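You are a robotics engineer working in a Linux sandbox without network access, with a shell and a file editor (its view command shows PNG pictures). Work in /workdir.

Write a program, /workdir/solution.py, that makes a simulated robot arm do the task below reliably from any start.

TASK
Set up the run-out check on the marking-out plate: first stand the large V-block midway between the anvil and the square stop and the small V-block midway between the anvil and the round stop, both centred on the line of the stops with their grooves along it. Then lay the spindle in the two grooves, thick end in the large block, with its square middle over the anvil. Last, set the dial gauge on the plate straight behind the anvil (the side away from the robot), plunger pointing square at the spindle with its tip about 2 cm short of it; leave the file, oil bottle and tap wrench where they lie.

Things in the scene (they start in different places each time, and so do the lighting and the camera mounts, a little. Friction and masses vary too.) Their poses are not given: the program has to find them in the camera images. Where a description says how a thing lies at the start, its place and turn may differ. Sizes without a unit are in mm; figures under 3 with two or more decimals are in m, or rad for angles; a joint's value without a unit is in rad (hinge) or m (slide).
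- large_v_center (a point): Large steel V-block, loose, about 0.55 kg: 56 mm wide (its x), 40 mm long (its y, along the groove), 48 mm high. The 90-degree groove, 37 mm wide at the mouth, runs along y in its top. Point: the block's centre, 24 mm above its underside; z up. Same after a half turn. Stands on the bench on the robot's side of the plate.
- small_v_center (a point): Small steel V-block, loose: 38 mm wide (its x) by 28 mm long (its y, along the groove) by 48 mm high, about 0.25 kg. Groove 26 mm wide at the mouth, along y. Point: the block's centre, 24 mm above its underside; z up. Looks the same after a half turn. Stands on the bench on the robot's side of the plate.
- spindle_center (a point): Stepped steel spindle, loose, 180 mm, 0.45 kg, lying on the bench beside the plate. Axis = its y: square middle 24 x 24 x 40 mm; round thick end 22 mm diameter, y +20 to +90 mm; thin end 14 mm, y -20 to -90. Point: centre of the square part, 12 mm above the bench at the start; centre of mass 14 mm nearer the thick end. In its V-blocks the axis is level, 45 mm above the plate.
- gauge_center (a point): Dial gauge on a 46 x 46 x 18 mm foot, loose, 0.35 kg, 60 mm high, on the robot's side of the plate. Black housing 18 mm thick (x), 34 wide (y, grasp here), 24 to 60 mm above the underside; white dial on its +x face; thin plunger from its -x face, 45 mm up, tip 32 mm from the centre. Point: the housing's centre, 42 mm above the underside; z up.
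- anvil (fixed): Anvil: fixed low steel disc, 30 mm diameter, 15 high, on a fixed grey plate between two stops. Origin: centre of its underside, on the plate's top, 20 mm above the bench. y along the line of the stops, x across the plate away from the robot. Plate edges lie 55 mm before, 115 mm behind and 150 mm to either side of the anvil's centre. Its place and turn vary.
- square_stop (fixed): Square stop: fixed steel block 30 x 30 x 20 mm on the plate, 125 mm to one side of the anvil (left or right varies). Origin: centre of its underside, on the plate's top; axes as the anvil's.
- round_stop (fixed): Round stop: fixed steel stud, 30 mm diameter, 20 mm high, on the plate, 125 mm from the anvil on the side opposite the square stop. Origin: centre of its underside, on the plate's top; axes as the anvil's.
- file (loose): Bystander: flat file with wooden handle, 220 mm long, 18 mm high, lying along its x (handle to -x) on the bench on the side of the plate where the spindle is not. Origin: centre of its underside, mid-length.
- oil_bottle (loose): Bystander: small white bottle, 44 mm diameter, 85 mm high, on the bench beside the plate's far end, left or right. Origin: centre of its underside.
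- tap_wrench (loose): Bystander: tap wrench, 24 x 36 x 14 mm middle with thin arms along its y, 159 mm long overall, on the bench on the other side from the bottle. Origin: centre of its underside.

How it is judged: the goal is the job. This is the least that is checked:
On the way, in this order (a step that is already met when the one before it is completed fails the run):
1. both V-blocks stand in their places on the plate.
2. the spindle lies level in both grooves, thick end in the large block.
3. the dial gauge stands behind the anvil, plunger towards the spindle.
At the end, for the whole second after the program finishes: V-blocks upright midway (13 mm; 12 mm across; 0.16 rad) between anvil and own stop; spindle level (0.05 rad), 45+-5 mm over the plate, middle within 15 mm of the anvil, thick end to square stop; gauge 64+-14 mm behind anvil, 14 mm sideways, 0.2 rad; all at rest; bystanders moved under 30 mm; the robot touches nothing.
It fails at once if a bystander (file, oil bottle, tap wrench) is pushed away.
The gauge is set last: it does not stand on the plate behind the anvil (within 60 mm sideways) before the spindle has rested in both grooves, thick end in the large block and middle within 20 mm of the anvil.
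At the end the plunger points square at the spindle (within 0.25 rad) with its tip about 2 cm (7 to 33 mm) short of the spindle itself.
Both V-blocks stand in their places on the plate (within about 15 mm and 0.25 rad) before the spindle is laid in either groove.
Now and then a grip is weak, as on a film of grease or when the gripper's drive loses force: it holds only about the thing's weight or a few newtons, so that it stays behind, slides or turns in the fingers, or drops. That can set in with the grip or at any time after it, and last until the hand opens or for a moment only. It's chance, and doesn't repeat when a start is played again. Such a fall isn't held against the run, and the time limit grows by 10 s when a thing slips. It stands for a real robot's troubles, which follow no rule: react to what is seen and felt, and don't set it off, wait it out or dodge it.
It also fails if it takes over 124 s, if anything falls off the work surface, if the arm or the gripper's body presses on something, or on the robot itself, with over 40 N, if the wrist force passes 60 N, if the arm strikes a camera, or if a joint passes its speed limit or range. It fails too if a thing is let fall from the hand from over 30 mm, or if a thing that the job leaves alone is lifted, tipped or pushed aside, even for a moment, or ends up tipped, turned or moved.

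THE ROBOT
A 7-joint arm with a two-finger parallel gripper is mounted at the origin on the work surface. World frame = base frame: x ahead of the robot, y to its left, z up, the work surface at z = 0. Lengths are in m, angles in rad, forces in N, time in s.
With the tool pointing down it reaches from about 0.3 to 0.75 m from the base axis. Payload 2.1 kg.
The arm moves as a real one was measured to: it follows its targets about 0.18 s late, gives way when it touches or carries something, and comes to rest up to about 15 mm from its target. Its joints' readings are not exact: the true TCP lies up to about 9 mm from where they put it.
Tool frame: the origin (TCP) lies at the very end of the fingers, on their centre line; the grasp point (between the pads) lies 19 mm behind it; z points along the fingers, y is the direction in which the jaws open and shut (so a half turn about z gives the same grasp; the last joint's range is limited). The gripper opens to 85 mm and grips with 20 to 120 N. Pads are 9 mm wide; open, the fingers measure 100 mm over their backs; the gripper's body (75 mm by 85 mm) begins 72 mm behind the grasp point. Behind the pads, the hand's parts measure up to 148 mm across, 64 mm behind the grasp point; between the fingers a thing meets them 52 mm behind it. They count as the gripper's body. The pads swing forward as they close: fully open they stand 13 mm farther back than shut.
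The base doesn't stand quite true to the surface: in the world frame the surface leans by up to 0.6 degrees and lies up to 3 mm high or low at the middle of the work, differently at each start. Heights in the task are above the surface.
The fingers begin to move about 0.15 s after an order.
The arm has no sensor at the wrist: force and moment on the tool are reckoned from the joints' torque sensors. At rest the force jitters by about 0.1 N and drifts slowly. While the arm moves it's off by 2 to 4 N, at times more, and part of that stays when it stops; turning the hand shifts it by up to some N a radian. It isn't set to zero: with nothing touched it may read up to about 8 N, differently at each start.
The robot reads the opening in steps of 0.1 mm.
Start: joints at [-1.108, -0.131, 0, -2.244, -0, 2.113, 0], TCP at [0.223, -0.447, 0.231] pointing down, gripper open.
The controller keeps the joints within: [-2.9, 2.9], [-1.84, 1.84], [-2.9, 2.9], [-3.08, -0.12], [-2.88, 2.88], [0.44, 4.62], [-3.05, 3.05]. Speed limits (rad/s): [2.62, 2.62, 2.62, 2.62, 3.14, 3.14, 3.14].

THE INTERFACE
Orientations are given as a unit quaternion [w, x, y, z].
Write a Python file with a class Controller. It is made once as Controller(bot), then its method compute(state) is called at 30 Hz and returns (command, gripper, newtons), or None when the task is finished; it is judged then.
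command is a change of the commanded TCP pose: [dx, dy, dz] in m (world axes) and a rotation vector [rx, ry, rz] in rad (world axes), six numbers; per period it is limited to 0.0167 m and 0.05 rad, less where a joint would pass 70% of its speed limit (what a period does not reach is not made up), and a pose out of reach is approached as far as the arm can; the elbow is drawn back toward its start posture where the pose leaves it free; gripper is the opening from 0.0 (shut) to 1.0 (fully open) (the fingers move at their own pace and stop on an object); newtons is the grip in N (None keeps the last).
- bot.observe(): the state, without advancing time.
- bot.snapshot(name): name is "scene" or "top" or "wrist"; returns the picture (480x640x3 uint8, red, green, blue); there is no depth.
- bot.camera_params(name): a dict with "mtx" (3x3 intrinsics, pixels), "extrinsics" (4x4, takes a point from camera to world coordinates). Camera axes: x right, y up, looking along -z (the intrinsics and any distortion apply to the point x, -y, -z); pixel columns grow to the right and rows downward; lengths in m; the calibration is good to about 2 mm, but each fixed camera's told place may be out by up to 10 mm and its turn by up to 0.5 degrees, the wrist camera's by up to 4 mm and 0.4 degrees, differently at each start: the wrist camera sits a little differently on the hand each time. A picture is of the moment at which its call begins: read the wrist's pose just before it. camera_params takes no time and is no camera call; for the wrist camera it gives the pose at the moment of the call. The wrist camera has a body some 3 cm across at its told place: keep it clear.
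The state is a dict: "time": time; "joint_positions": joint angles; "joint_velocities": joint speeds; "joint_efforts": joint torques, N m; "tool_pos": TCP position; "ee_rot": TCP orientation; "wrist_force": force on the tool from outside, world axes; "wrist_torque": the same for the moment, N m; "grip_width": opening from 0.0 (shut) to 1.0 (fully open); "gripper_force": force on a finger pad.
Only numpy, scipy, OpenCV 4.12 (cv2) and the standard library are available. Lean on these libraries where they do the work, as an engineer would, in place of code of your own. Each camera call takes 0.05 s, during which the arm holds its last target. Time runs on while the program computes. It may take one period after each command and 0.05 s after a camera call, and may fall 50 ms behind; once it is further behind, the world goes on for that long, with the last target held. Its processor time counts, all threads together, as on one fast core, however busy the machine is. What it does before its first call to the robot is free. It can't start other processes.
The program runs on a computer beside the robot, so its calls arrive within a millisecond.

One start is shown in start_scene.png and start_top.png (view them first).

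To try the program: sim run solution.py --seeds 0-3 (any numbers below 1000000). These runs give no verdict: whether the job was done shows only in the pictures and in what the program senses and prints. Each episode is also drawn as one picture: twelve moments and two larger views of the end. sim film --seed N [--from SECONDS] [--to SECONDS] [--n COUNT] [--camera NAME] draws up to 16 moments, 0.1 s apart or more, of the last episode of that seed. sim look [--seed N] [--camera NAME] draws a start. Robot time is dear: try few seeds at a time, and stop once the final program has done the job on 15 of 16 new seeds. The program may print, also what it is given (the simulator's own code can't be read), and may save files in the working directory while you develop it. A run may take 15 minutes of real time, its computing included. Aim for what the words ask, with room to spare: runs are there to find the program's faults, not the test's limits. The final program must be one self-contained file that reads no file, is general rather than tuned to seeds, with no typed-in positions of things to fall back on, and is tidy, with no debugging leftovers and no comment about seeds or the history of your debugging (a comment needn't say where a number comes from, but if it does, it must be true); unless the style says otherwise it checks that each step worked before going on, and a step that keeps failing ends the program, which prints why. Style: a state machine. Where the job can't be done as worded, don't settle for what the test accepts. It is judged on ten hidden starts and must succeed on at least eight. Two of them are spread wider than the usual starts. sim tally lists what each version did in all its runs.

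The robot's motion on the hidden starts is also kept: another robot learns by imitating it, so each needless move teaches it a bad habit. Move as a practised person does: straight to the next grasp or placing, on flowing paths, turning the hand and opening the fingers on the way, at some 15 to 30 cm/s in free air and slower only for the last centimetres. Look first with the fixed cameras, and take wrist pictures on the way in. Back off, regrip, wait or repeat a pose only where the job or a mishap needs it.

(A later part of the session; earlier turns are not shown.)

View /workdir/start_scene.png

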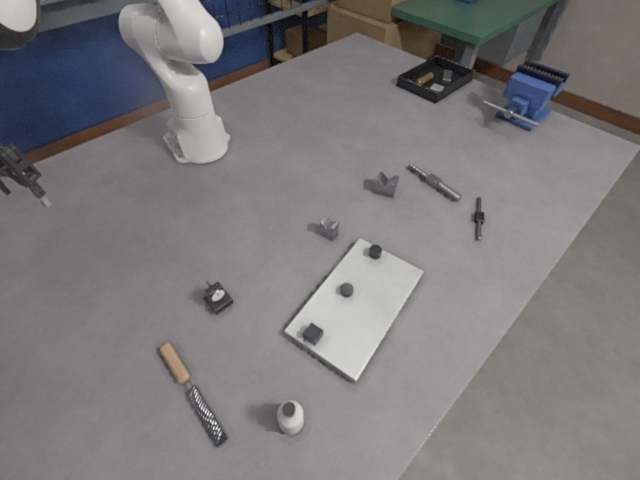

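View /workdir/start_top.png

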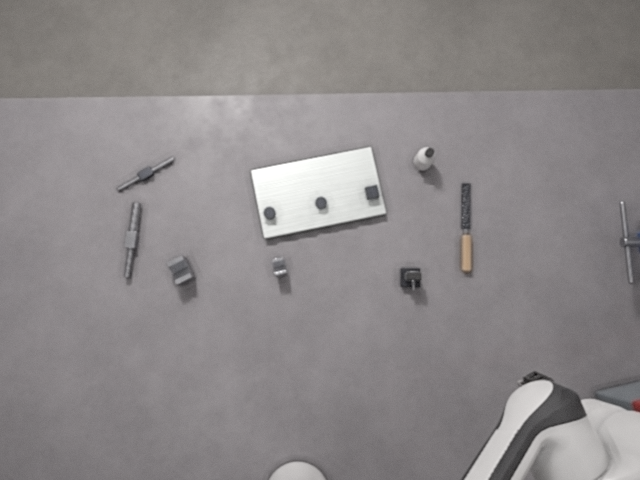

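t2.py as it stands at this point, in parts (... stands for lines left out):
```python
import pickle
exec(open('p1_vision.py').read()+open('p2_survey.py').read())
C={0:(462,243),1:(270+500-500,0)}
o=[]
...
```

```bash
cd /workdir; sim film --seed 7 --from 27.5 --to 42.5 --n 16 --camera wrist; ls -t pics | head -1 | xargs -I{} cp pics/{} m.png;  sim film --seed 7 --from 27.5 --to 42.5 --n 16 --camera scene; ls -t pics | head -1 | xargs -I{} cp pics/{} m2.png
```

View /workdir/m.png

```text
picture: /workdir/pics/part_0_7.png
picture: /workdir/pics/part_1_7.png
```

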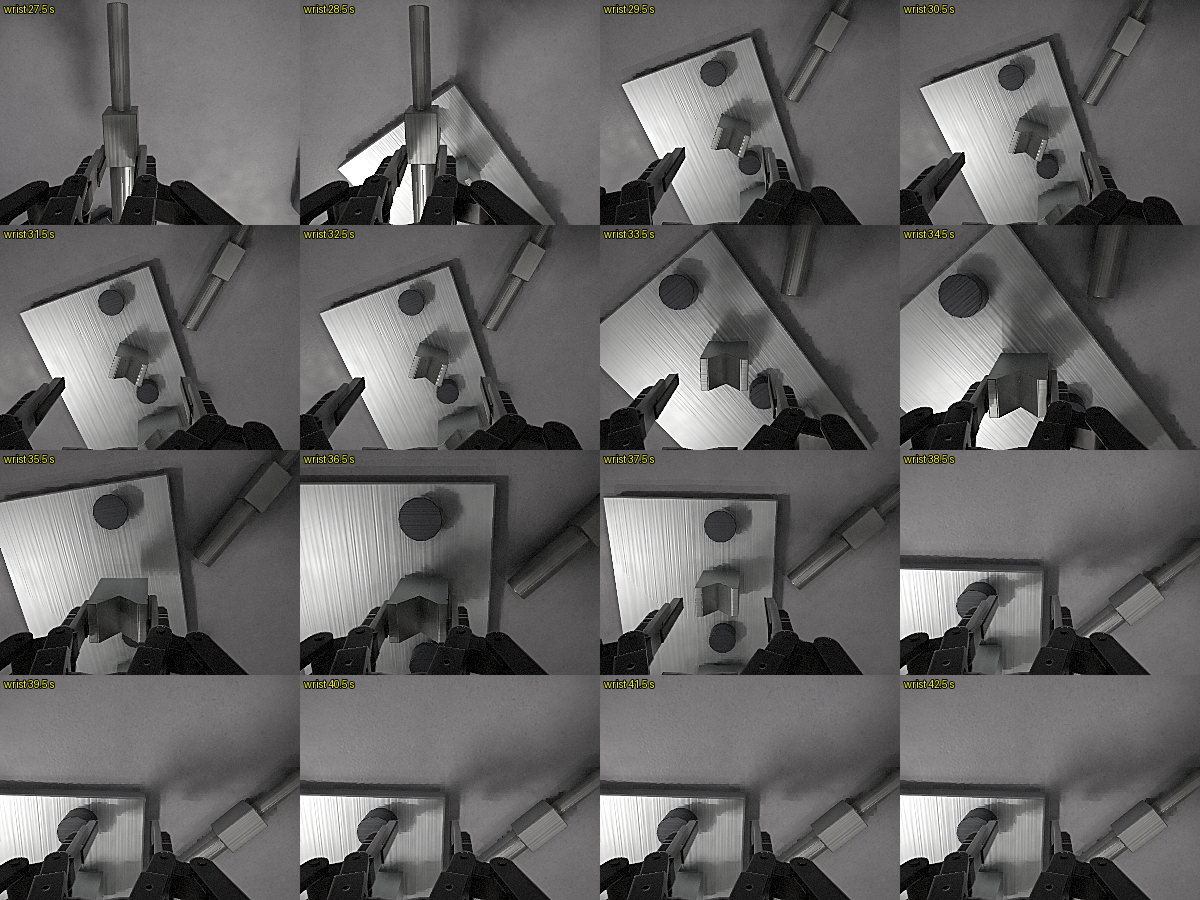

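```bash
cd /workdir; python3 - <<'E'
from ed import sub
s=open('p2_survey.py').read()
a=s.index("def hunt("); b=s.index("def fit_in_hand")
s=s[:a]+'''def leading(fits, count):
    return sorted(fits, key=lambda fit: -fit[0])[:count]


def try_leaning(view, shape, fits, leeway):
    """Fits that tilt and rise from the given ones, for a thing that leans on another."""
    leans = [angle * axis for angle in (0.22, -0.22) for axis, free in zip(np.eye(3), leeway[3:5]) if free]
    for count in (6, 4, 3):
        fits = leading(fits, count)
        for _, where in list(fits):
            variants = [nudged(where @ pose(rotvec=lean), lift * UP)
                        for lean in leans for lift in (0, 9 * MM)]
            fits += [view.refine(shape, guess, leeway, where[:3, :3].T)
                     for _, guess in view.search(shape, variants, 12 * MM, 2 * MM)[:3]]
    return fits


'''+s[b:]
s=s.replace("sorted(coarse, key=lambda fit: -fit[0])[:16]","leading(coarse, 16)")
a=s.index("def leading(");b=s.index("def try_leaning");L=s[a:b];s=s[:a]+s[b:]
s=s.replace("def thick_end_vote",L+"def thick_end_vote")
s=s.replace("WORK_AREA = np.array([(0.22, -0.56), (0.82, 0.56)])","WORK_AREA = np.array([(0.22, -0.58), (0.84, 0.58)])")
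open('p2_survey.py','w').write(s)
sub('p3_arm.py',("TURN_SPEED = 1.15","TURN_SPEED, TILT_SPEED = 1.15, 0.65"),
("needed = max(norm(gap[:3]) / speed, norm(gap[3:]) / TURN_SPEED, self.dt)","needed = max(norm(gap[:3]) / speed, norm(gap[3:]) / TURN_SPEED,\n                     norm(gap[3:5]) / TILT_SPEED, self.dt)"),
("np.r_[[20 * MM] * 3, [0.15] * 3]","np.r_[[60 * MM] * 3, [0.5] * 3]"),
("    def head_for(",'''    def brake(self):
        """Drop the part of the path that has not been commanded yet."""
        self.lead = self.path.at(self.time)
        self.leads = Timeline(self.time, self.lead)

    def head_for('''))
sub('p1_vision.py',('''        self.busy = energy * scale
''','''        self.busy = energy * scale
'''))
E
cat > p4_task.py <<'E'


# ---------------------------------------------------------------- parts and plans

GRIP_FORCE = 60.0
HALF_TURN = pose(rotvec=np.pi * UP)
X_AXIS, Y_AXIS = np.eye(3)[:2]


@dataclass
class Hold:
    """A way to grip a part, in the part's frame (mm)."""
    centre: tuple
    jaws: np.ndarray        # the direction in which the jaws close
    width: float
    depth: float            # how far the fingertips reach past the centre

    def grasp(self, approach):
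        tool = pose((self.centre + self.depth * approach) * MM)
        tool[:3, :3] = np.c_[np.cross(self.jaws, approach), self.jaws, approach]
        return tool


@dataclass(eq=False)
class Part:
    name: str
    shape: Shape
    rest: float             # height of its origin above what it stands on
    weight: float
    holds: list             # the preferred one first
    lying: list             # turns that lay it on its other sides
    good_fit: float         # the least score that counts as seeing it
    reversible: bool = False
    where: np.ndarray = None
    seen_closely: bool = False
    placed: bool = False
    tries: int = 0

    def corners(self, where=None):
        return apply(self.where if where is None else where, self.shape.corners)

    def top(self):
        return self.corners()[:, 2].max()

    def resting(self, where, floor):
        """The pose lowered or raised until the part touches a floor."""
        return nudged(where, UP * (floor - self.corners(where)[:, 2].min()))

    def lean(self):
        return np.arccos(min(self.where[2, 2], 1))


def block_part(name, shape, weight, width, length, land):
    holds = [Hold((0, 0, 0), X_AXIS, width, 10), Hold((0, 0, 0), X_AXIS, width, 0),
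             Hold((0, 0, -5), Y_AXIS, length, 9), Hold((land, 0, 0), UP, 48, 7),
             Hold((-land, 0, 0), UP, 48, 7)]
    lying = [np.pi / 2 * X_AXIS, np.pi / 2 * Y_AXIS, np.pi * X_AXIS]
    return Part(name, shape, 24 * MM, weight, holds, lying, 0.45, reversible=True)


def make_parts():
    """The four parts, in the order in which they are set up."""
    spindle_holds = [Hold((0, 13, 0), X_AXIS, 24, 6), Hold((0, -2, 0), X_AXIS, 24, 6)]
    gauge_holds = [Hold((0, 0, -4), Y_AXIS, 34, 10), Hold((0, 0, -33), X_AXIS, 46, 3),
                   Hold((0, 0, -12), UP, 60, 7)]
    gauge_lying = [1.65 * X_AXIS, -1.65 * X_AXIS, 1.57 * Y_AXIS, 1.83 * Y_AXIS, -1.37 * Y_AXIS]
    return [block_part("large V-block", LARGE_BLOCK, 5.4, 56, 40, 23),
            block_part("small V-block", SMALL_BLOCK, 2.5, 38, 28, 15),
            Part("spindle", SPINDLE, 12 * MM, 4.4, spindle_holds, [], 0.58),
            Part("dial gauge", GAUGE, 42 * MM, 3.4, gauge_holds, gauge_lying, 0.45)]


@dataclass
class Plan:
    """How one part is taken and where it is put."""
    grasp: np.ndarray       # the tool's pose in the part's frame
    width: float
    opening: float
    spin: np.ndarray        # which way round it goes into its place, or else
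    spot: np.ndarray        # the pose in which it is put on the bench for now
    penalty: float


def overlap(a, b, margin):
    """Whether two sets of points come within a margin of each other, seen from above."""
    def footprint(points):
        return cv2.convexHull((points[:, :2] / MM).astype(np.float32))
    grown = (a[:, None] + margin * np.array([X_AXIS, Y_AXIS, -X_AXIS, -Y_AXIS])).reshape(-1, 3)
    return cv2.intersectConvexConvex(footprint(grown), footprint(b))[0] > 0


def strain(tool):
    """Zero for a tool pose that the arm takes with ease, growing fast beyond that."""
    outward = tool[:2, 3] / norm(tool[:2, 3])
    twist = to_vector(tool)[5] - np.arctan2(outward[1], outward[0])
    wrist = norm(tool[:2, 3] - 0.3 * tool[:2, 2])
    straightened = outward @ tool[:2, 2]        # pointing outward brings the wrist near lock
    return (100 * max(abs(twist) - 2.7, 0) + 500 * max(wrist - 0.77, 0.27 - wrist, 0)
            + 100 * max(straightened - 0.3, 0))


def levelled(where):
    """The pose turned so that its most nearly vertical axis is exactly vertical."""
    axis = where[:3, abs(where[2, :3]).argmax()]
    turn, _ = Rotation.align_vectors([UP], [axis * np.sign(axis[2])])
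    return nudged(where, rotvec=turn.as_rotvec())


def slant(where):
    return np.arccos(min(abs(where[2, :3]).max(), 1))


def ways_to_move(part, may_place, yard):
    """Yields grasps, ends and penalties: to the part's place, or to a free point of the bench."""
    def at_yard(where):
        where = part.resting(levelled(where), yard[2])
        return nudged(where, np.r_[yard[:2] - where[:2, 3], 0])

    eighths = np.arange(8) * np.pi / 4
    up = part.where[2, :3]
    holds = [hold for hold in part.holds if abs(up @ hold.jaws) < 0.6]
    for rank, hold in enumerate(holds):
        if part.lean() < 0.7:
            for spin in (np.eye(4), HALF_TURN)[:may_place * (1 + part.reversible)]:
                yield hold, -UP, spin, None, 4 * rank
            for spot in turned(at_yard(part.where), eighths):
                yield hold, -UP, None, spot, 4 * rank + 15
            continue
        if hold.jaws @ UP == 0:
            # Stand it up: the hand leans one way to take it and the other way to put it down.
            angle = np.arctan2(hold.jaws @ np.cross(UP, up), up[2])
            turn = angle if abs(angle) < 2.2 else np.copysign(np.pi / 2, angle)
            approach = pose(rotvec=(angle - turn / 2) * hold.jaws)[:3, :3] @ -UP
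            for spot in turned(at_yard(part.where @ pose(rotvec=turn * hold.jaws)), eighths):
                yield hold, approach, None, spot, 4 * rank
        # Or move it as it lies, turned so that the hand can then lean sideways for it.
        spot = at_yard(part.where)
        hinge = spot[:3, :3] @ holds[0].jaws
        angle = np.arctan2(yard[1], yard[0]) - np.arctan2(hinge[1], hinge[0])
        approach = hold.jaws * (up @ hold.jaws) - up
        for option in turned(spot, (angle, angle + np.pi)):
            yield hold, approach / norm(approach), None, option, rank + 14


def plans_for(part, may_place, yard):
    return [Plan(hold.grasp(approach) @ flip, hold.width * MM, min((hold.width + room) * MM, FULL_OPENING),
                 spin, spot, penalty + (30 - room) / 7)
            for hold, approach, spin, spot, penalty in ways_to_move(part, may_place, yard)
            for flip in (np.eye(4), HALF_TURN) for room in (30, 16)]


class GiveUp(Exception):
    """A step has kept failing."""


# ---------------------------------------------------------------- what is where

class Bench:
    """The poses of the plate and the loose things, kept up to date from pictures."""

    def __init__(self):
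        self.parts = make_parts()
        self.large, self.small, self.spindle, self.gauge = self.parts
        self.anvil = self.square_side = self.bottle = None
        self.top = self.bare = None     # the first top view, and its pixels' distance from clutter
        self.aligned = False            # the fixed cameras' error has been measured
        self.plate_seen_closely = False
        self.thick_end_lead = 0.0

    # ------------------------------------------------------------ where things belong

    def place_of(self, part):
        """The pose in which the job wants a part."""
        if part is self.gauge:
            across = apply(inv(self.anvil), self.spindle.where[:3, 3])[0] * self.spindle.placed
            return self.anvil @ pose((across + 64 * MM, 0, part.rest))
        if part is self.spindle:
            thick, thin = (apply(inv(self.anvil), block.where[:3, 3])
                           for block in (self.large, self.small))
            return self.anvil @ pose(((thick[0] + thin[0]) / 2, 0, 45 * MM),
                                     UP * np.arctan2(thin[0] - thick[0], thick[1] - thin[1]))
        side = self.square_side if part is self.large else -self.square_side
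        return self.anvil @ pose((0, side * 62.5 * MM, part.rest))

    def in_place(self, part):
        offset = inv(self.place_of(part)) @ part.where
        turn = wrap(yaw_of(offset), np.pi if part.reversible else 2 * np.pi)
        if part is self.spindle:
            tolerance, seated = (8, 9, 7), self.large.placed and self.small.placed
        else:
            tolerance, seated = (8, 9, 10), True
        return (seated and part.lean() < 0.09 and abs(turn) < 0.1
                and (abs(offset[:3, 3]) / MM < tolerance).all())

    # ------------------------------------------------------------ where there is room

    def floor(self):
        return self.anvil[2, 3] - PLATE_TOP

    def off_plate(self, point):
        """How far a point lies outside the plate's edge, seen from above."""
        x, y, _ = apply(inv(self.anvil), point) / MM
        return max(-55 - x, x - 115, abs(y) - 150) * MM

    def floors_near(self, point, margin):
        """The heights of the surfaces, plate and bench, that lie within a margin of a point."""
        outside = self.off_plate(point)
        return [height for height, near in ((self.anvil[2, 3], outside < margin),
                                            (self.floor(), outside >= -margin)) if near]

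    def room(self, points, moving):
        """The radius of bare bench around each of some points."""
        column, row = np.clip(self.top.project(points), 0, (639, 479)).astype(int).T
        others = np.vstack([apply(part.where, part.shape.points[::8])
                            for part in self.parts if part is not moving])
        return np.min([self.bare[row, column] * self.top.pixel_size(points),
                       cdist(points[:, :2], others[:, :2]).min(1),
                       [self.off_plate(point) for point in points]], 0)

    def yard(self, part):
        """A roomy point of the bench, in easy reach and not far from a part."""
        points = np.array([(radius * np.cos(bearing), radius * np.sin(bearing), self.floor())
                           for radius in np.arange(0.38, 0.53, 0.035)
                           for bearing in np.arange(-0.7, 0.71, 0.1)])
        away = norm(points[:, :2] - part.where[:2, 3], axis=1)
        return points[(np.minimum(self.room(points, part), 0.14) - 0.1 * away).argmax()]

    def obstacles(self, moving):
        """The shape and pose of everything but the part that is being moved."""
        return [(PLATES[self.square_side], self.anvil), (BOTTLE, self.bottle),
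                *((part.shape, part.where) for part in self.parts if part is not moving)]

    def gap(self, points, moving):
        return min(shape.gap(apply(inv(where), points)) for shape, where in self.obstacles(moving))

    def clear_height(self, moving, start, goal, load):
        """The tool height at which a load (points in the tool frame) clears all on the way."""
        a, b = to_vector(start), to_vector(goal)
        tools = [to_pose(a + (b - a) * share) for share in np.linspace(0, 1, 5)]
        steps = [apply(tool, load) for tool in tools]
        swept = [np.vstack(pair) for pair in zip(steps, steps[1:])]
        things = [apply(where, shape.corners) for shape, where in self.obstacles(moving)]
        top = max([self.anvil[2, 3]] + [thing[:, 2].max() for thing in things
                                        if any(overlap(thing, piece, 22 * MM) for piece in swept)])
        hang = max(tool[2, 3] - points[:, 2].min() for tool, points in zip(tools, steps))
        return top + hang + 20 * MM

    def crowding(self, part, where, plan):
        """Zero if the open hand has room around a part in some pose, growing as it has less."""
        hand = apply(where @ plan.grasp, hand_points(plan.opening))
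        above_floor = hand[:, 2].min() - part.corners(where)[:, 2].min()
        return 3 * max(4 * MM - min(self.gap(hand, part), above_floor + 2 * MM), 0) / MM

    # ------------------------------------------------------------ from the fixed cameras

    def read_survey(self, top, scene):
        """Take all poses from the fixed cameras; returns the name of anything not found."""
        self.anvil, self.square_side = find_plate(top, scene)
        if self.anvil is None:
            return "plate"
        quiet = (cv2.GaussianBlur(top.busy, (0, 0), 1.5) < 0.3).astype(np.uint8)
        self.top, self.bare = top, cv2.distanceTransform(quiet, cv2.DIST_L2, 5)
        top.cover(apply(self.anvil, PLATES[self.square_side].corners), 2)

        spots = busy_spots(top, 30 * MM, 20)[:, :2]
        score, self.spindle.where = best(candidates(top, scene, SPINDLE, [
            rod_guesses(top, np.r_[spot, self.spindle.rest]) for spot in spots]))
        if score < self.spindle.good_fit:
            return self.spindle.name
        for view in (top, scene):
            _, near = view.search(SPINDLE, [self.spindle.where], 8 * MM, MM)[0]
            if self.weigh_thick_end(view, near)[:3, 1] @ self.spindle.where[:3, 1] < 0:
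                self.spindle.where = self.spindle.where @ HALF_TURN
        top.cover(self.spindle.corners(), 1)

        spots = busy_spots(top, 30 * MM, 20)[:, :2]
        standing = [self.large, self.small, self.gauge]
        choices = []
        for part in standing:
            angles = np.arange(0, np.pi if part.reversible else 2 * np.pi, 0.225)
            guesses = [turned(pose((*spot, part.rest)), angles) for spot in spots]
            choices.append(candidates(top, scene, part.shape, guesses))
        for part, (score, where) in zip(standing, best_apart(choices)):
            if score < 0.3:
                return part.name
            part.where = where
            top.cover(part.corners(), 1)
        _, self.bottle = best(candidates(top, scene, BOTTLE, [[pose((*spot, 0))] for spot in spots]))
        return None

    def shift_all(self, shift):
        """Carry the fixed cameras' error, measured on one part, over to everything."""
        self.anvil, self.bottle = nudged(self.anvil, shift), nudged(self.bottle, shift)
        self.top.camera = nudged(self.top.camera, shift)
        for part in self.parts:
            part.where = nudged(part.where, shift)
        self.aligned = True

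    def weigh_thick_end(self, view, where):
        """A spindle pose, turned the way round that all pictures so far speak for."""
        if where[:3, 1] @ self.spindle.where[:3, 1] < 0:
            where = where @ HALF_TURN
        self.thick_end_lead += (thick_end_vote(view, where) + view.score(SPINDLE, where)
                                - view.score(SPINDLE, where @ HALF_TURN))
        if self.thick_end_lead < 0:
            self.thick_end_lead, where = -self.thick_end_lead, where @ HALF_TURN
        return where

    # ------------------------------------------------------------ from the wrist camera

    def sight_part(self, view, part, may_tilt=False):
        """Update the pose of a part that is about where it was last seen; true if it is seen."""
        if part.seen_closely:
            fits = view.search(part.shape, turned(part.where, (-0.03, 0, 0.03)), 10 * MM, 2 * MM)
        else:
            quarters = {self.spindle: (0, 2), self.gauge: (0, 1, 2, 3)}.get(part, (0, 1))
            slack = np.arange(-2, 3) * (0.04 if part is self.spindle else 0.12)
            angles = [quarter * np.pi / 2 + angle for quarter in quarters for angle in slack]
            fits = view.search(part.shape, turned(part.where, angles), 27 * MM, 3 * MM, stride=2)
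        tilt = 0.03 if may_tilt or slant(part.where) > 0.01 else 0
        leeway = (8 * MM, 8 * MM, 3 * MM, tilt, tilt * (part is not self.spindle), 0.1)
        axes = pose(rotvec=yaw_of(part.where) * UP)[:3, :3].T
        score, where = best(view.refine(part.shape, guess, leeway, axes) for _, guess in fits[:3])
        self.note("part", view, part.shape, where, score)
        if score < part.good_fit:
            return False
        if part is self.spindle:
            where = self.weigh_thick_end(view, where)
        if not self.aligned:
            self.shift_all((where - part.where)[:3, 3])
        part.where, part.seen_closely = levelled(where) if slant(where) < 0.08 else where, True
        return True

    def sight_plate(self, view):
        """Update the plate's pose, and with it that of the parts placed on it."""
        shape, axes = PLATES[self.square_side], self.anvil[:3, :3].T
        posts = [apply(self.anvil, lattice((-18, 18), (y - 18, y + 18), 18)) for y in (-125, 0, 125)]
        post_seen = any(view.in_sight(post).all() for post in posts)
        sides = [apply(self.anvil, lattice(x, range(-150, 151, 10), 0)) for x in (-55, 115)]
        sides_seen = all(view.in_sight(side).sum() > 6 for side in sides)
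        if not (post_seen or sides_seen and self.plate_seen_closely):
            return
        # The long sides alone do not tell where the plate is along the line of the stops.
        reach, lifts = (8 * MM, (0,)) if self.plate_seen_closely else (20 * MM, (-5 * MM, 0, 5 * MM))
        guesses = [guess for lift in lifts
                   for guess in turned(nudged(self.anvil, lift * UP), (-0.015, 0, 0.015))]
        fits = view.search(shape, guesses, reach, 2 * MM, axes[:2] * [[1], [post_seen]], stride=3)
        leeway = (5 * MM, 5 * MM * post_seen, 3 * MM, 0, 0, 0.02)
        score, where = best(view.refine(shape, guess, leeway, axes) for _, guess in fits[:2])
        self.note("plate", view, shape, where, score)
        if score > (0.38 if post_seen else 0.15):
            for part in self.parts:
                if part.placed:
                    part.where = where @ inv(self.anvil) @ part.where
            self.anvil, self.plate_seen_closely = where, True

    def stray_spots(self, view):
        """Busy places in a view of strong edges, other than the plate's own."""
        for y in (-125, 0, 125):
            view.cover(apply(self.anvil, lattice((-15, 15), (y - 15, y + 15), (0, 20))), 4)
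        for xs, ys in ((-55, (-150, 150)), (115, (-150, 150)), ((-55, 115), -150), ((-55, 115), 150)):
            view.cover(apply(self.anvil, lattice(xs, ys, (-20, 0))), 6)
        return busy_spots(view, self.anvil[2, 3] + 10 * MM, 7)

    def resting_guesses(self, view, part, spot):
        """Poses in which a fallen part may have come to rest at a spot."""
        if part is self.spindle:
            floors = self.floors_near(spot, 90 * MM)
            if self.off_plate(spot) < 0:
                floors += [self.anvil[2, 3] + 15 * MM, self.anvil[2, 3] + 33 * MM]
            poses = [guess @ flip for guess in rod_guesses(view, spot) for flip in (np.eye(4), HALF_TURN)]
        else:
            floors = self.floors_near(spot, 30 * MM)
            poses = [guess for turn in [np.zeros(3), *part.lying]
                     for guess in turned(pose(spot, turn), np.arange(0, 2 * np.pi, 0.225))]
        return [part.resting(guess, floor) for guess in poses for floor in floors]

    def find_fallen(self, view, spots, part, sure):
        """Look for a part in any pose at some spots; true if it is found for sure."""
        def possible(fit):
            points = apply(fit[1], part.shape.points[part.shape.weights > 0][::3])
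            return points[:, 2].min() > self.floor() - 6 * MM and self.gap(points, part) > -6 * MM

        coarse = [fit for spot in spots for fit in view.search(
            part.shape, self.resting_guesses(view, part, spot), 33 * MM, 3 * MM, stride=2)[:12]]
        fits = [view.refine(part.shape, where, (8 * MM, 8 * MM, 1.5 * MM, 0, 0, 0.1))
                for _, where in leading(coarse, 36)]
        if not fits:
            return False
        score, where = best([(0, part.where), *filter(possible, fits)])
        self.note("hunt", view, part.shape, where, score)
        leeway = (6 * MM, 6 * MM, 6 * MM, 0.08, 0.08 * (part is not self.spindle), 0.08)
        for leaning in filter(possible, try_leaning(view, part.shape, fits, leeway)):
            propped = self.gap(apply(leaning[1], part.shape.points), part) < 4 * MM
            if propped and slant(leaning[1]) > 0.12 and leaning[0] - 0.12 > score:
                score, where = leaning[0] - 0.12, leaning[1]
        self.note("hunt", view, part.shape, where, score)
        if score < sure * part.good_fit:
            return False
        if part is self.spindle:
            self.thick_end_lead = min(self.thick_end_lead, 0.1)
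            where = self.weigh_thick_end(view, where)
        part.where, part.seen_closely = where, True
        return True

    def note(self, *args):
        pass


# ---------------------------------------------------------------- the state machine

class Controller:
    """Each state is a generator that yields once a period and returns the next state.

        survey -> choose -> reach -> grip -> carry -> set_down -> release -> choose ... finish

    A grip that gives way leads through rescue to an early set_down and a new grip;
    a part that is missed or lost leads through recover back to choose.
    """
    MAX_TRIES = 8

    def __init__(self, bot):
        self.bot = bot
        self.bench = Bench()
        self.arm = None
        self.part = None            # the part being moved
        self.may_place = True       # false if it is only being moved out of the way
        self.plan = None
        self.taken_from = None      # the part's pose when the fingers closed
        self.taken_with = None      # and the grasp they had then
        self.wrist_error = np.zeros(3)
        self.last_picture = -np.inf
        self.state = self.survey()

    def compute(self, state):
        if self.arm is None:
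            self.arm = Arm(state)
        self.arm.sense(state)
        while True:
            try:
                next(self.state)
                return self.arm.command(), self.arm.opening / FULL_OPENING, GRIP_FORCE
            except StopIteration as ended:
                if ended.value is None:
                    return None
                self.state = ended.value()
            except GiveUp as reason:
                print(f"Giving up: {reason}.")
                return None

    # ------------------------------------------------------------ planning

    def destination(self, plan):
        return plan.spot if plan.spin is None else self.bench.place_of(self.part) @ plan.spin

    def take_pose(self):
        return self.part.where @ self.plan.grasp

    def put_pose(self):
        return self.destination(self.plan) @ self.plan.grasp

    def make_plan(self):
        """Choose the plan that has room for the hand and turns it least."""
        part, chosen, cheapest = self.part, None, 80
        plans = plans_for(part, self.may_place, self.bench.yard(part))
        for plan in sorted(plans, key=lambda plan: plan.penalty):
            if plan.penalty >= cheapest:
                break
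            ends = part.where, self.destination(plan)
            take, put = (end @ plan.grasp for end in ends)
            yaws = [self.arm.lead[5], to_vector(take)[5], to_vector(put)[5]]
            cost = plan.penalty + abs(np.diff(yaws)).sum() + strain(take) + strain(put)
            if cost < cheapest:
                cost += sum(self.bench.crowding(part, end, plan) for end in ends)
            if cost < cheapest:
                chosen, cheapest = plan, cost
        if chosen is None:
            raise GiveUp(f"the {part.name} lies where the hand cannot take it")
        self.plan = chosen

    # ------------------------------------------------------------ looking and feeling

    def fixed_view(self, name):
        return View(self.bot.snapshot(name), self.bot.camera_params(name))

    def wrist_picture(self):
        """A wrist picture and its corrected camera; brings the arm's readings up to date."""
        self.arm.sense(self.bot.observe())
        params = self.bot.camera_params("wrist")
        extrinsics = nudged(np.array(params["extrinsics"]), -self.arm.tool[:3, :3] @ self.wrist_error)
        self.last_picture = self.arm.time
        return self.bot.snapshot("wrist"), {"mtx": params["mtx"], "extrinsics": extrinsics}

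    def without_hand(self, view):
        fingers, links = hand_outline(self.arm.width)
        for hull in fingers + links:
            view.cover(apply(self.arm.tool, hull), 2)
        return view

    def picture_due(self, interval):
        return self.arm.time - self.last_picture > interval

    def in_wrist_frame(self, point):
        """Whether the wrist camera has a point well inside its picture, clear of the fingers."""
        params = self.bot.camera_params("wrist")
        local = apply(inv(params["extrinsics"]), point) * (1, -1, -1)
        column, row = (params["mtx"] @ local)[:2] / local[2]
        return 100 < column < 540 and 80 < row < (370 if 190 < column < 350 else 290)

    def watch_load(self):
        """Every so often, see how the part sits in the fingers and where the plate is."""
        if not self.picture_due(0.55):
            return
        part, picture = self.part, self.wrist_picture()
        tool, shape = self.arm.tool, SPINDLE_OUTLINE if part.shape is SPINDLE else part.shape
        view = View(*picture, **CLOSE_UP)
        steady, slipped = fit_in_hand(view, shape, tool, inv(self.plan.grasp))
        score, where = slipped if slipped[0] > steady[0] + 0.14 else steady
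        self.bench.note("load", view, part.shape, where, score, steady[0], slipped[0])
        if score > 0.4:
            self.plan.grasp = inv(where) @ tool
        part.where = tool @ inv(self.plan.grasp)
        if self.plan.spot is None and self.bench.off_plate(tool[:3, 3]) < 50 * MM:
            view = self.without_hand(View(*picture, **STRONG_EDGES))
            for other in self.bench.parts:
                if other is part or other.placed:
                    view.cover(other.corners(), 3)
            self.bench.sight_plate(view)

    def load_lost(self):
        if self.arm.width > self.plan.width - 7 * MM:
            return False
        self.part.where = self.arm.tool @ inv(self.plan.grasp)
        if norm((self.part.where - self.taken_from)[:2, 3]) < 25 * MM:
            self.part.where = self.taken_from
        return True

    def grip_giving_way(self):
        slip = difference(self.plan.grasp, self.taken_with)
        return self.arm.squeeze < 0.55 * GRIP_FORCE or norm(slip[:3]) > 10 * MM or norm(slip[3:]) > 0.2

    # ------------------------------------------------------------ moving

    def ease_towards(self, goal, top_speed, end_speed):
        """Head for a pose, slowing down as it comes near; true once the lead point is there."""
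        gap = norm(goal[:3, 3] - self.arm.lead[:3])
        return self.arm.head_for(goal, np.clip(4 * gap, end_speed, top_speed))

    def rise_to(self, height):
        """Head straight up; true once the lead point is high enough."""
        return self.arm.lead[2] > height - MM or self.arm.head_for(
            at_height(to_pose(self.arm.lead), height), LIFT_SPEED)

    def distance_to(self, where):
        """How far the tool is from a pose's place, seen from above."""
        return norm((where - self.arm.tool)[:2, 3])

    def lined_up(self, goal, sideways, turn):
        return self.distance_to(goal) < sideways and norm(difference(goal, self.arm.tool)[3:]) < turn

    def for_at_most(self, seconds):
        """Yields the time gone by, once a period, until the seconds are up."""
        start = self.arm.time
        while self.arm.time - start < seconds:
            yield self.arm.time - start

    def open_fingers(self, opening):
        """Order an opening and wait until the fingers have come off what they held."""
        arm = self.arm
        clear = min(arm.width + 5 * MM, opening - MM)
        arm.opening, arm.load, arm.trimming = opening, 0.0, False
        for _ in self.for_at_most(1):
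            if arm.width > clear:
                break
            yield
        arm.trimming = True

    # ------------------------------------------------------------ the states

    def survey(self):
        """Find the plate and the loose things in the fixed cameras."""
        self.wrist_error = camera_error(View(*self.wrist_picture(), **CLOSE_UP), self.arm.tool)
        for _ in range(3):
            missing = self.bench.read_survey(self.fixed_view("top"), self.fixed_view("scene"))
            yield
            if missing is None:
                return self.choose
        raise GiveUp(f"the fixed cameras do not show the {missing}")

    def choose(self):
        """Take up the first part that is not in its place, or one that has fallen in its way."""
        yield from ()
        bench = self.bench
        waiting = [part for part in bench.parts if not part.placed]
        if not waiting:
            return self.finish
        wanted = waiting[0]
        needed = wanted.corners(), wanted.corners(bench.place_of(wanted))
        in_the_way = [part for part in waiting[1:] if part.tries
                      and any(overlap(part.corners(), room, 5 * MM) for room in needed)]
        self.part, self.may_place = (in_the_way[-1], False) if in_the_way else (wanted, True)
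        self.part.tries += 1
        if self.part.tries > self.MAX_TRIES:
            raise GiveUp(f"the {self.part.name} is not in its place after {self.MAX_TRIES} tries")
        self.make_plan()
        return self.reach

    def reach(self):
        """Bring the open hand over the part and down around it, looking on the way."""
        arm, part = self.arm, self.part
        fingers = np.vstack(hand_outline(self.plan.width)[0])
        height = max(self.bench.clear_height(part, arm.tool, self.take_pose(), fingers) + 5 * MM,
                     part.top() + 45 * MM, 90 * MM)
        descending = sighted = (part.seen_closely and arm.tool[2, 3] < height
                                and self.lined_up(self.take_pose(), 20 * MM, 0.2))
        while not descending and not self.rise_to(height):
            yield
        misses, idle_force = 0, arm.lifts[-1]
        for _ in self.for_at_most(8):
            if descending or arm.tool[2, 3] > height - 20 * MM:
                arm.opening = self.plan.opening
            entry = part.top() + 4 * MM
            if (self.picture_due(0.35) and arm.tool[2, 3] > entry and self.distance_to(part.where) < 0.1
                    and self.in_wrist_frame(part.where[:3, 3])):
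                before = part.where
                if self.bench.sight_part(self.without_hand(View(*self.wrist_picture(), **CLOSE_UP)), part):
                    if not sighted or norm(difference(part.where, before)[3:]) > 0.3:
                        self.make_plan()
                    sighted, misses = True, 0
                else:
                    misses += 1
            goal = self.take_pose()
            above = arm.tool[2, 3] - goal[2, 3]
            if not descending:
                descending = self.ease_towards(at_height(goal, height), FREE_SPEED, NEAR_SPEED)
            elif sighted and arm.width > self.plan.width + 8 * MM and (
                    arm.lead[2] < entry - MM or self.lined_up(goal, 13 * MM, 0.15)):
                self.ease_towards(goal, NEAR_SPEED, 0.05)
                if above < 7 * MM and self.lined_up(goal, 3.5 * MM, 0.05):
                    return self.grip
            else:
                self.ease_towards(at_height(goal, entry if sighted else height), NEAR_SPEED, 0.05)
            if arm.tool[2, 3] < entry + 10 * MM and (arm.push_from_below() > 9 or arm.lifts[-1] > idle_force + 16):
                arm.halt()
                return self.grip if above < 7 * MM else self.recover
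            if misses > 3:
                break
            yield
        return self.recover

    def grip(self):
        """Close the fingers and check that they have the part between them."""
        arm, widths = self.arm, deque([np.inf], maxlen=3)
        arm.opening = 0.0
        for _ in self.for_at_most(1.2):
            if arm.squeeze > 1 and widths[-1 if arm.squeeze > 0.8 * GRIP_FORCE else 0] - arm.width < 0.3 * MM:
                break
            arm.trimming = arm.squeeze < 1
            widths.append(arm.width)
            yield
        arm.trimming = True
        if not -6 * MM < arm.width - self.plan.width < 3 * MM:
            return self.recover
        # Closing centres and squares the part; along the pads it stays where it was.
        offset = difference(inv(self.part.where) @ arm.tool, self.plan.grasp)[:3]
        jaws = self.plan.grasp[:3, 1]
        self.plan.grasp = nudged(self.plan.grasp, offset - jaws * (offset @ jaws))
        self.taken_from, self.taken_with = arm.tool @ inv(self.plan.grasp), self.plan.grasp
        self.last_picture, arm.load = arm.time, self.part.weight
        return self.carry

    def carry(self, wary=True):
        """Lift the part just clear of everything on the way and take it over its place."""
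        arm, part = self.arm, self.part
        load = apply(inv(self.plan.grasp), part.shape.corners)
        height = self.bench.clear_height(part, arm.tool, self.put_pose(), load)
        height = max(height, self.put_pose()[2, 3] + 30 * MM, (self.taken_from @ self.plan.grasp)[2, 3] + 30 * MM)
        risen = False
        while not self.load_lost():
            self.watch_load()
            if wary and self.grip_giving_way():
                return self.rescue
            if not risen:
                risen = self.rise_to(height)
            elif self.ease_towards(at_height(self.put_pose(), height), CARRY_SPEED, 0.1):
                return self.set_down
            yield
        return self.recover

    def rescue(self):
        """The grip is giving way: make for the nearest place where the part can be put down."""
        yield from ()
        arm, part, plan = self.arm, self.part, self.plan
        if norm(difference(arm.tool, self.taken_from @ self.taken_with)[:3]) < 5 * MM:
            arm.halt()
            plan.spin, plan.spot = None, self.taken_from
            return self.release
        ahead = to_pose(arm.path.at(arm.time)) @ inv(plan.grasp)
        points = lattice(range(-60, 61, 15), range(-60, 61, 15), 0) + (*ahead[:2, 3], self.bench.floor())
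        radius = norm(part.shape.corners[:, :2], axis=1).max()
        level = part.resting(levelled(ahead), self.bench.floor())
        spots = [self.taken_from] + [nudged(level, np.r_[point[:2] - level[:2, 3], 0])
                                     for point in points[self.bench.room(points, part) > radius + 20 * MM]]
        spot = min(spots, key=lambda where: norm((where - ahead)[:2, 3]))
        detour = norm((spot - ahead)[:2, 3])
        if detour + 40 * MM < norm((self.destination(plan) - ahead)[:2, 3]):
            plan.spin, plan.spot = None, spot
            arm.brake()
            if detour < 20 * MM:
                return self.set_down
        return lambda: self.carry(wary=False)

    def set_down(self):
        """Lower the part until it is felt to rest."""
        arm, lined_up = self.arm, False
        for elapsed in self.for_at_most(7):
            if self.load_lost():
                return self.recover
            goal = self.put_pose()
            above = arm.tool[2, 3] - goal[2, 3]
            if above < -10 * MM or arm.push_from_below() > (3.5 if above < 7 * MM else 8):
                break
            if above > 12 * MM:
                self.watch_load()
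            lined_up = lined_up or elapsed > 2.5 or self.lined_up(goal, 12 * MM, 0.12)
            if lined_up:
                gap = arm.lead[2] - goal[2, 3]
                arm.head_for(nudged(goal, -14 * MM * UP), np.clip(4 * gap, TOUCH_SPEED, NEAR_SPEED))
            else:
                self.ease_towards(nudged(goal, 28 * MM * UP), NEAR_SPEED, 0.05)
            yield
        arm.halt()
        return self.release

    def release(self):
        """Open the fingers, start to rise, and check how the part stands."""
        arm, part, plan = self.arm, self.part, self.plan
        part.where = arm.tool @ inv(plan.grasp)
        yield from self.open_fingers(max(plan.opening - 6 * MM, plan.width + 14 * MM))
        if plan.spot is None:
            while not self.rise_to(part.top() + 25 * MM):
                yield
        else:
            for _ in self.for_at_most(0.15):
                yield
            part.where = nudged(plan.spot, np.r_[(part.where - plan.spot)[:2, 3], 0])
        if not self.bench.sight_part(View(*self.wrist_picture(), **CLOSE_UP), part, may_tilt=True):
            return self.recover
        part.placed = self.may_place and self.bench.in_place(part)
        return self.choose

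    def recover(self):
        """Open the hand, back off, and find the part and anything it may have knocked."""
        arm, bench, part = self.arm, self.bench, self.part
        arm.brake()
        arm.load = 0.0
        if arm.squeeze > 1 and arm.width > 8 * MM:
            yield from self.open_fingers(min(arm.width + 16 * MM, FULL_OPENING))
        near_start = part.where is self.taken_from
        for height, sure in ((0.09, None), (0.17, 1.4), (0.28, 1.15))[not near_start:]:
            while not self.rise_to(height):
                yield
            arm.opening = FULL_OPENING
            over = to_pose(np.r_[part.where[:2, 3], height, 0, 0, arm.lead[5]])
            for _ in self.for_at_most(4):
                if (self.ease_towards(over, FREE_SPEED, NEAR_SPEED) and arm.speed < 0.04
                        and arm.tool[2, 3] > height - 12 * MM and arm.width > 0.9 * FULL_OPENING):
                    break
                yield
            picture = self.wrist_picture()
            view = self.without_hand(View(*picture, **SEARCHING))
            found = bench.sight_part(view, part) if sure is None else self.find_all(picture, view, sure)
            yield
            if found:
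                return self.choose
        raise GiveUp(f"the {part.name} is nowhere to be seen")

    def find_all(self, picture, view, sure):
        """Find the lost part, and any placed one that it has knocked out of its place."""
        bench, lost = self.bench, [self.part]
        strong = self.without_hand(View(*picture, **STRONG_EDGES))
        for other in bench.parts:
            if other is not self.part and view.in_sight(other.corners()).mean() > 0.7:
                if bench.sight_part(view, other):
                    strong.cover(other.corners(), 3)
                elif other.placed:
                    lost.append(other)
        spots = bench.stray_spots(strong)
        found = [bench.find_fallen(view, spots, part, sure) for part in lost]
        for part in bench.parts:
            part.placed = (part.placed or part is self.part and found[0]) and bench.in_place(part)
        return found[0]

    def finish(self):
        """Take the hand clear of the finished set-up."""
        arm, height = self.arm, self.bench.gauge.top() + 40 * MM
        for _ in self.for_at_most(3):
            if self.rise_to(height) and arm.tool[2, 3] > height - 8 * MM and arm.speed < 0.03:
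                break
            yield
        print("The run-out check is set up.")
E
python3 - <<'E'
from ed import sub
sub('p1_vision.py',("from scipy.spatial import ConvexHull\n","from scipy.spatial import ConvexHull\nfrom scipy.spatial.distance import cdist\n"),
("FLAT = (0.01, 0.01, 0, 0, 0, 0.2)\n","""FLAT = (10 * MM, 10 * MM, 0, 0, 0, 0.2)
# Settings for wrist pictures; the plate's brushed grain does not count among strong edges.
CLOSE_UP = {"blur": 1.2, "grain": 11, "least_share": 0.5}
SEARCHING = {"blur": 1.2, "grain": 9, "least_share": 0.8, "faint": 0.02}
STRONG_EDGES = {"blur": 2, "least_share": 0.5, "faint": 0.05}
"""))
s=open('dev_tail.py').read()
s=s.replace("s.c.pics.append((n,im,p,st))","s.c.pics.append(None); _pk.dump((n,im,p,st),open(s.c.dir+'/p%d'%(len(s.c.pics)-1),'wb'))")
s=s.replace("s.prev=None\n","s.prev=None\n        s.dir='/workdir/data/r_%d_%d'%(_tm.time()*1000,_os.getpid());_os.mkdir(s.dir);s.f=open(s.dir+'/log','wb');print(s.dir)\n")
s=s.replace("s.notes.append((s.arm.time,","s.put('n',(s.arm.time,").replace("s.log.append(dict(","s.put('l',dict(").replace("    def note(","    def put(s,k,v): _pk.dump((k,v),s.f); s.f.flush()\n    def note(")
s=s.replace("if nm!=s.prev: s.ev.append('%s@%.1f'%(nm,st['time'])); s.prev=nm","if nm!=s.prev:\n            s.prev=nm; print('%s@%.1f'%(nm+('*' if nm=='set_down' and s.plan.spin is None else '')+(':'+s.part.name[:2]+'%d'%s.plan.penalty if nm=='reach' else ''),st['time']),end=' ',flush=True)")
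s=s.replace("print(' '.join(s.ev))","print()")
s=s[:s.index("            f='/workdir")]+"        return r\n"
open('dev_tail.py','w').write(s)
sub('drop.py',("s.ev.append('[DROP %s %.2f]'%(s.part.name,s.todo.pop(s.part)))","print('[DROP %s %.2f]'%(s.part.name,s.todo.pop(s.part)),end=' ')"),("s.taken_at","s.taken_from"),("st['time']+.2;","st['time']+.13;"))
open('go.sh','w').write('''#!/bin/bash
cd /workdir; cat p1_vision.py p2_survey.py p3_arm.py p4_task.py dev_tail.py $2 > dev.py
sim run dev.py --seeds $1 > log.txt; grep -v "data/r_\\|printed:" log.txt | cut -c1-1800
python3 pack.py
''')
open('pack.py','w').write('''import re,os,pickle,shutil,glob
for blk in re.split(r'(?m)^(?=seed \\d+:)',open('log.txt').read()):
    m=re.search(r'seed (\\d+):.*?(/workdir/data/r_\\w+)',blk,re.S)
    if not m: continue
    f=open(m[2]+'/log','rb');R={'n':[],'l':[]}
    try:
        while 1: k,v=pickle.load(f);R[k].append(v)
    except EOFError: pass
    pics=[pickle.load(open(m[2]+'/p%d'%i,'rb')) for i in range(len(glob.glob(m[2]+'/p*')))]
    pickle.dump((R['l'],pics,R['n']),open(f'data/run{m[1]}.pkl','wb'));shutil.rmtree(m[2])
''')
E
rm -f data/r_*.pkl
cat > t10.py <<'E'
import pickle,sys,time
exec(''.join(open(f).read() for f in('p1_vision.py','p2_survey.py','p3_arm.py','p4_task.py')))
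np.set_printoptions(precision=1,suppress=True,linewidth=200)
NM=dict(L=0,S=1,P=2,G=3);o=[]
for fn in sys.argv[1:]:
  log,pics,notes=pickle.load(open(f'data/{fn}.pkl','rb'));B=Bench();P={p[0]:p for p in pics[:3]};B.read_survey(View(*P['top'][1:3]),View(*P['scene'][1:3]));done=set()
  B.note=lambda k,v,sh,w,sc:print('   %.2f'%sc,w[:3,3]*1e3,'lean %.2f'%np.arccos(min(1,w[2,2])),end='')
  for t,k,i,nm,w,sc,tool,an,lead in notes:
    if k in('part','load'): B.parts[NM[nm]].where=w
    if k!='hunt' or (i,nm) in done: continue
    done.add((i,nm));B.anvil=an;t0=time.time();part=B.parts[NM[nm]];print(fn,i,nm,end='')
    v,st=View(*pics[i][1:3],**SEARCHING),View(*pics[i][1:3],**STRONG_EDGES)
    for h in sum(hand_outline(pics[i][3]['grip_width']*.085),[]): v.cover(apply(tool,h),2);st.cover(apply(tool,h),2)
    for q in B.parts:
        if q is not part: st.cover(q.corners(),3)
    sp=B.stray_spots(st);B.find_fallen(v,sp,part,0);t1=time.time()-t0
    C=Controller(None);C.bench=B;C.part=part;C.arm=Arm(pics[i][3]);t0=time.time()
    try: C.make_plan();print(' plan pen %.0f w %.0f tilt %.2f'%(C.plan.penalty,C.plan.width*1e3,norm(to_vector(C.take_pose())[3:5])),C.put_pose()[:3,3]*1e3,end='')
    except GiveUp as e: print(e,end='')
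    print(' t %.1f %.2f'%(t1,time.time()-t0))
    im=cv2.convertScaleAbs(pics[i][1][...,::-1],alpha=1.2)
    for q in v.samples(part.shape,part.where)[1]: cv2.circle(im,tuple((q+.5).astype(int).tolist()),1,(0,0,255),-1)
    for q in v.project(sp): cv2.circle(im,tuple(q.astype(int).tolist()),4,(0,255,0),1)
    cv2.putText(im,f'{fn} {i}',(5,25),0,.9,(0,255,255),2);o.append(im)
o=o[:16]
while len(o)%4:o.append(o[0]*0)
cv2.imwrite('m.png',cv2.resize(np.vstack([np.hstack(o[i:i+4]) for i in range(0,len(o),4)]),None,fx=.78,fy=.78,interpolation=cv2.INTER_AREA))
E
OMP_NUM_THREADS=1 python3 t10.py old8 old5
```

View /workdir/m.png

```text
old8 16 S   0.63 [575.3  73.8  16.6] lean 1.57   0.63 [575.3  73.8  16.6] lean 1.57 plan pen 16 w 48 tilt 0.00 [348.7 107.9  10.5] t 0.9 0.12
old8 22 S   0.56 [582.7  96.9  44.3] lean 1.57   0.56 [582.7  96.9  44.3] lean 1.57 plan pen 0 w 28 tilt 0.79 [363.1 105.9  16.1] t 1.0 0.01
old8 27 S   0.81 [573.3  73.4  16.2] lean 1.57   0.81 [573.3  73.4  16.2] lean 1.57 plan pen 16 w 48 tilt 0.00 [348.7 107.9  10.5] t 0.7 0.11
old8 33 S   0.51 [584.6  98.1  47.7] lean 3.14   0.60 [583.7  87.8  40.6] lean 1.01 plan pen 0 w 28 tilt 0.51 [363.1 108.   14.6] t 0.6 0.01
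old8 37 S   0.70 [566.8  72.   16.3] lean 1.57   0.70 [566.8  72.   16.3] lean 1.57 plan pen 16 w 48 tilt 0.00 [348.7 107.9  10.5] t 0.8 0.11
old8 43 S   0.52 [570.1  77.5  18. ] lean 1.57   0.52 [570.1  77.5  18. ] lean 1.57 plan pen 16 w 48 tilt 0.00 [348.7 107.9  10.5] t 0.8 0.12
old8 50 S   0.67 [574.7  75.2  18.2] lean 1.57   0.67 [574.7  75.2  18.2] lean 1.57 plan pen 16 w 48 tilt 0.00 [348.7 107.9  10.5] t 0.9 0.12
old5 16 S   0.70 [581.3 -24.   19.1] lean 1.57   0.70 [581.3 -24.   19.1] lean 1.57 plan pen 14 w 28 tilt 0.00 [ 345.3 -230.2   11.3] t 0.8 0.03
old5 37 S   0.60 [ 580.7 -124.4   25. ] lean 0.00   0.60 [ 580.7 -124.4   25. ] lean 0.00 plan pen 0 w 38 tilt 0.00 [696.8  37.5  35.3] t 0.6 0.01
old5 43 S   0.68 [ 571.  -128.1   24. ] lean 0.00   0.68 [ 571.  -128.1   24. ] lean 0.00 plan pen 0 w 38 tilt 0.00 [696.8  37.5  35.3] t 0.8 0.01
old5 48 S   0.72 [ 567.7 -126.3   24.2] lean 0.00   0.72 [ 567.7 -126.3   24.2] lean 0.00 plan pen 0 w 38 tilt 0.00 [696.8  37.5  35.3] t 0.9 0.01
old5 53 S   0.75 [ 563.7 -125.5   25.3] lean 0.00   0.75 [ 563.7 -125.5   25.3] lean 0.00 plan pen 0 w 38 tilt 0.00 [696.8  37.5  35.3] t 1.0 0.01
old5 57 S   0.76 [ 562.  -124.2   24.1] lean 0.00   0.76 [ 562.  -124.2   24.1] lean 0.00 plan pen 0 w 38 tilt 0.00 [696.8  37.5  35.3] t 0.8 0.01
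old5 61 S   0.77 [ 559.8 -123.    23.8] lean 0.00   0.77 [ 559.8 -123.    23.8] lean 0.00 plan pen 0 w 38 tilt 0.00 [696.8  37.5  35.3] t 0.8 0.01
```

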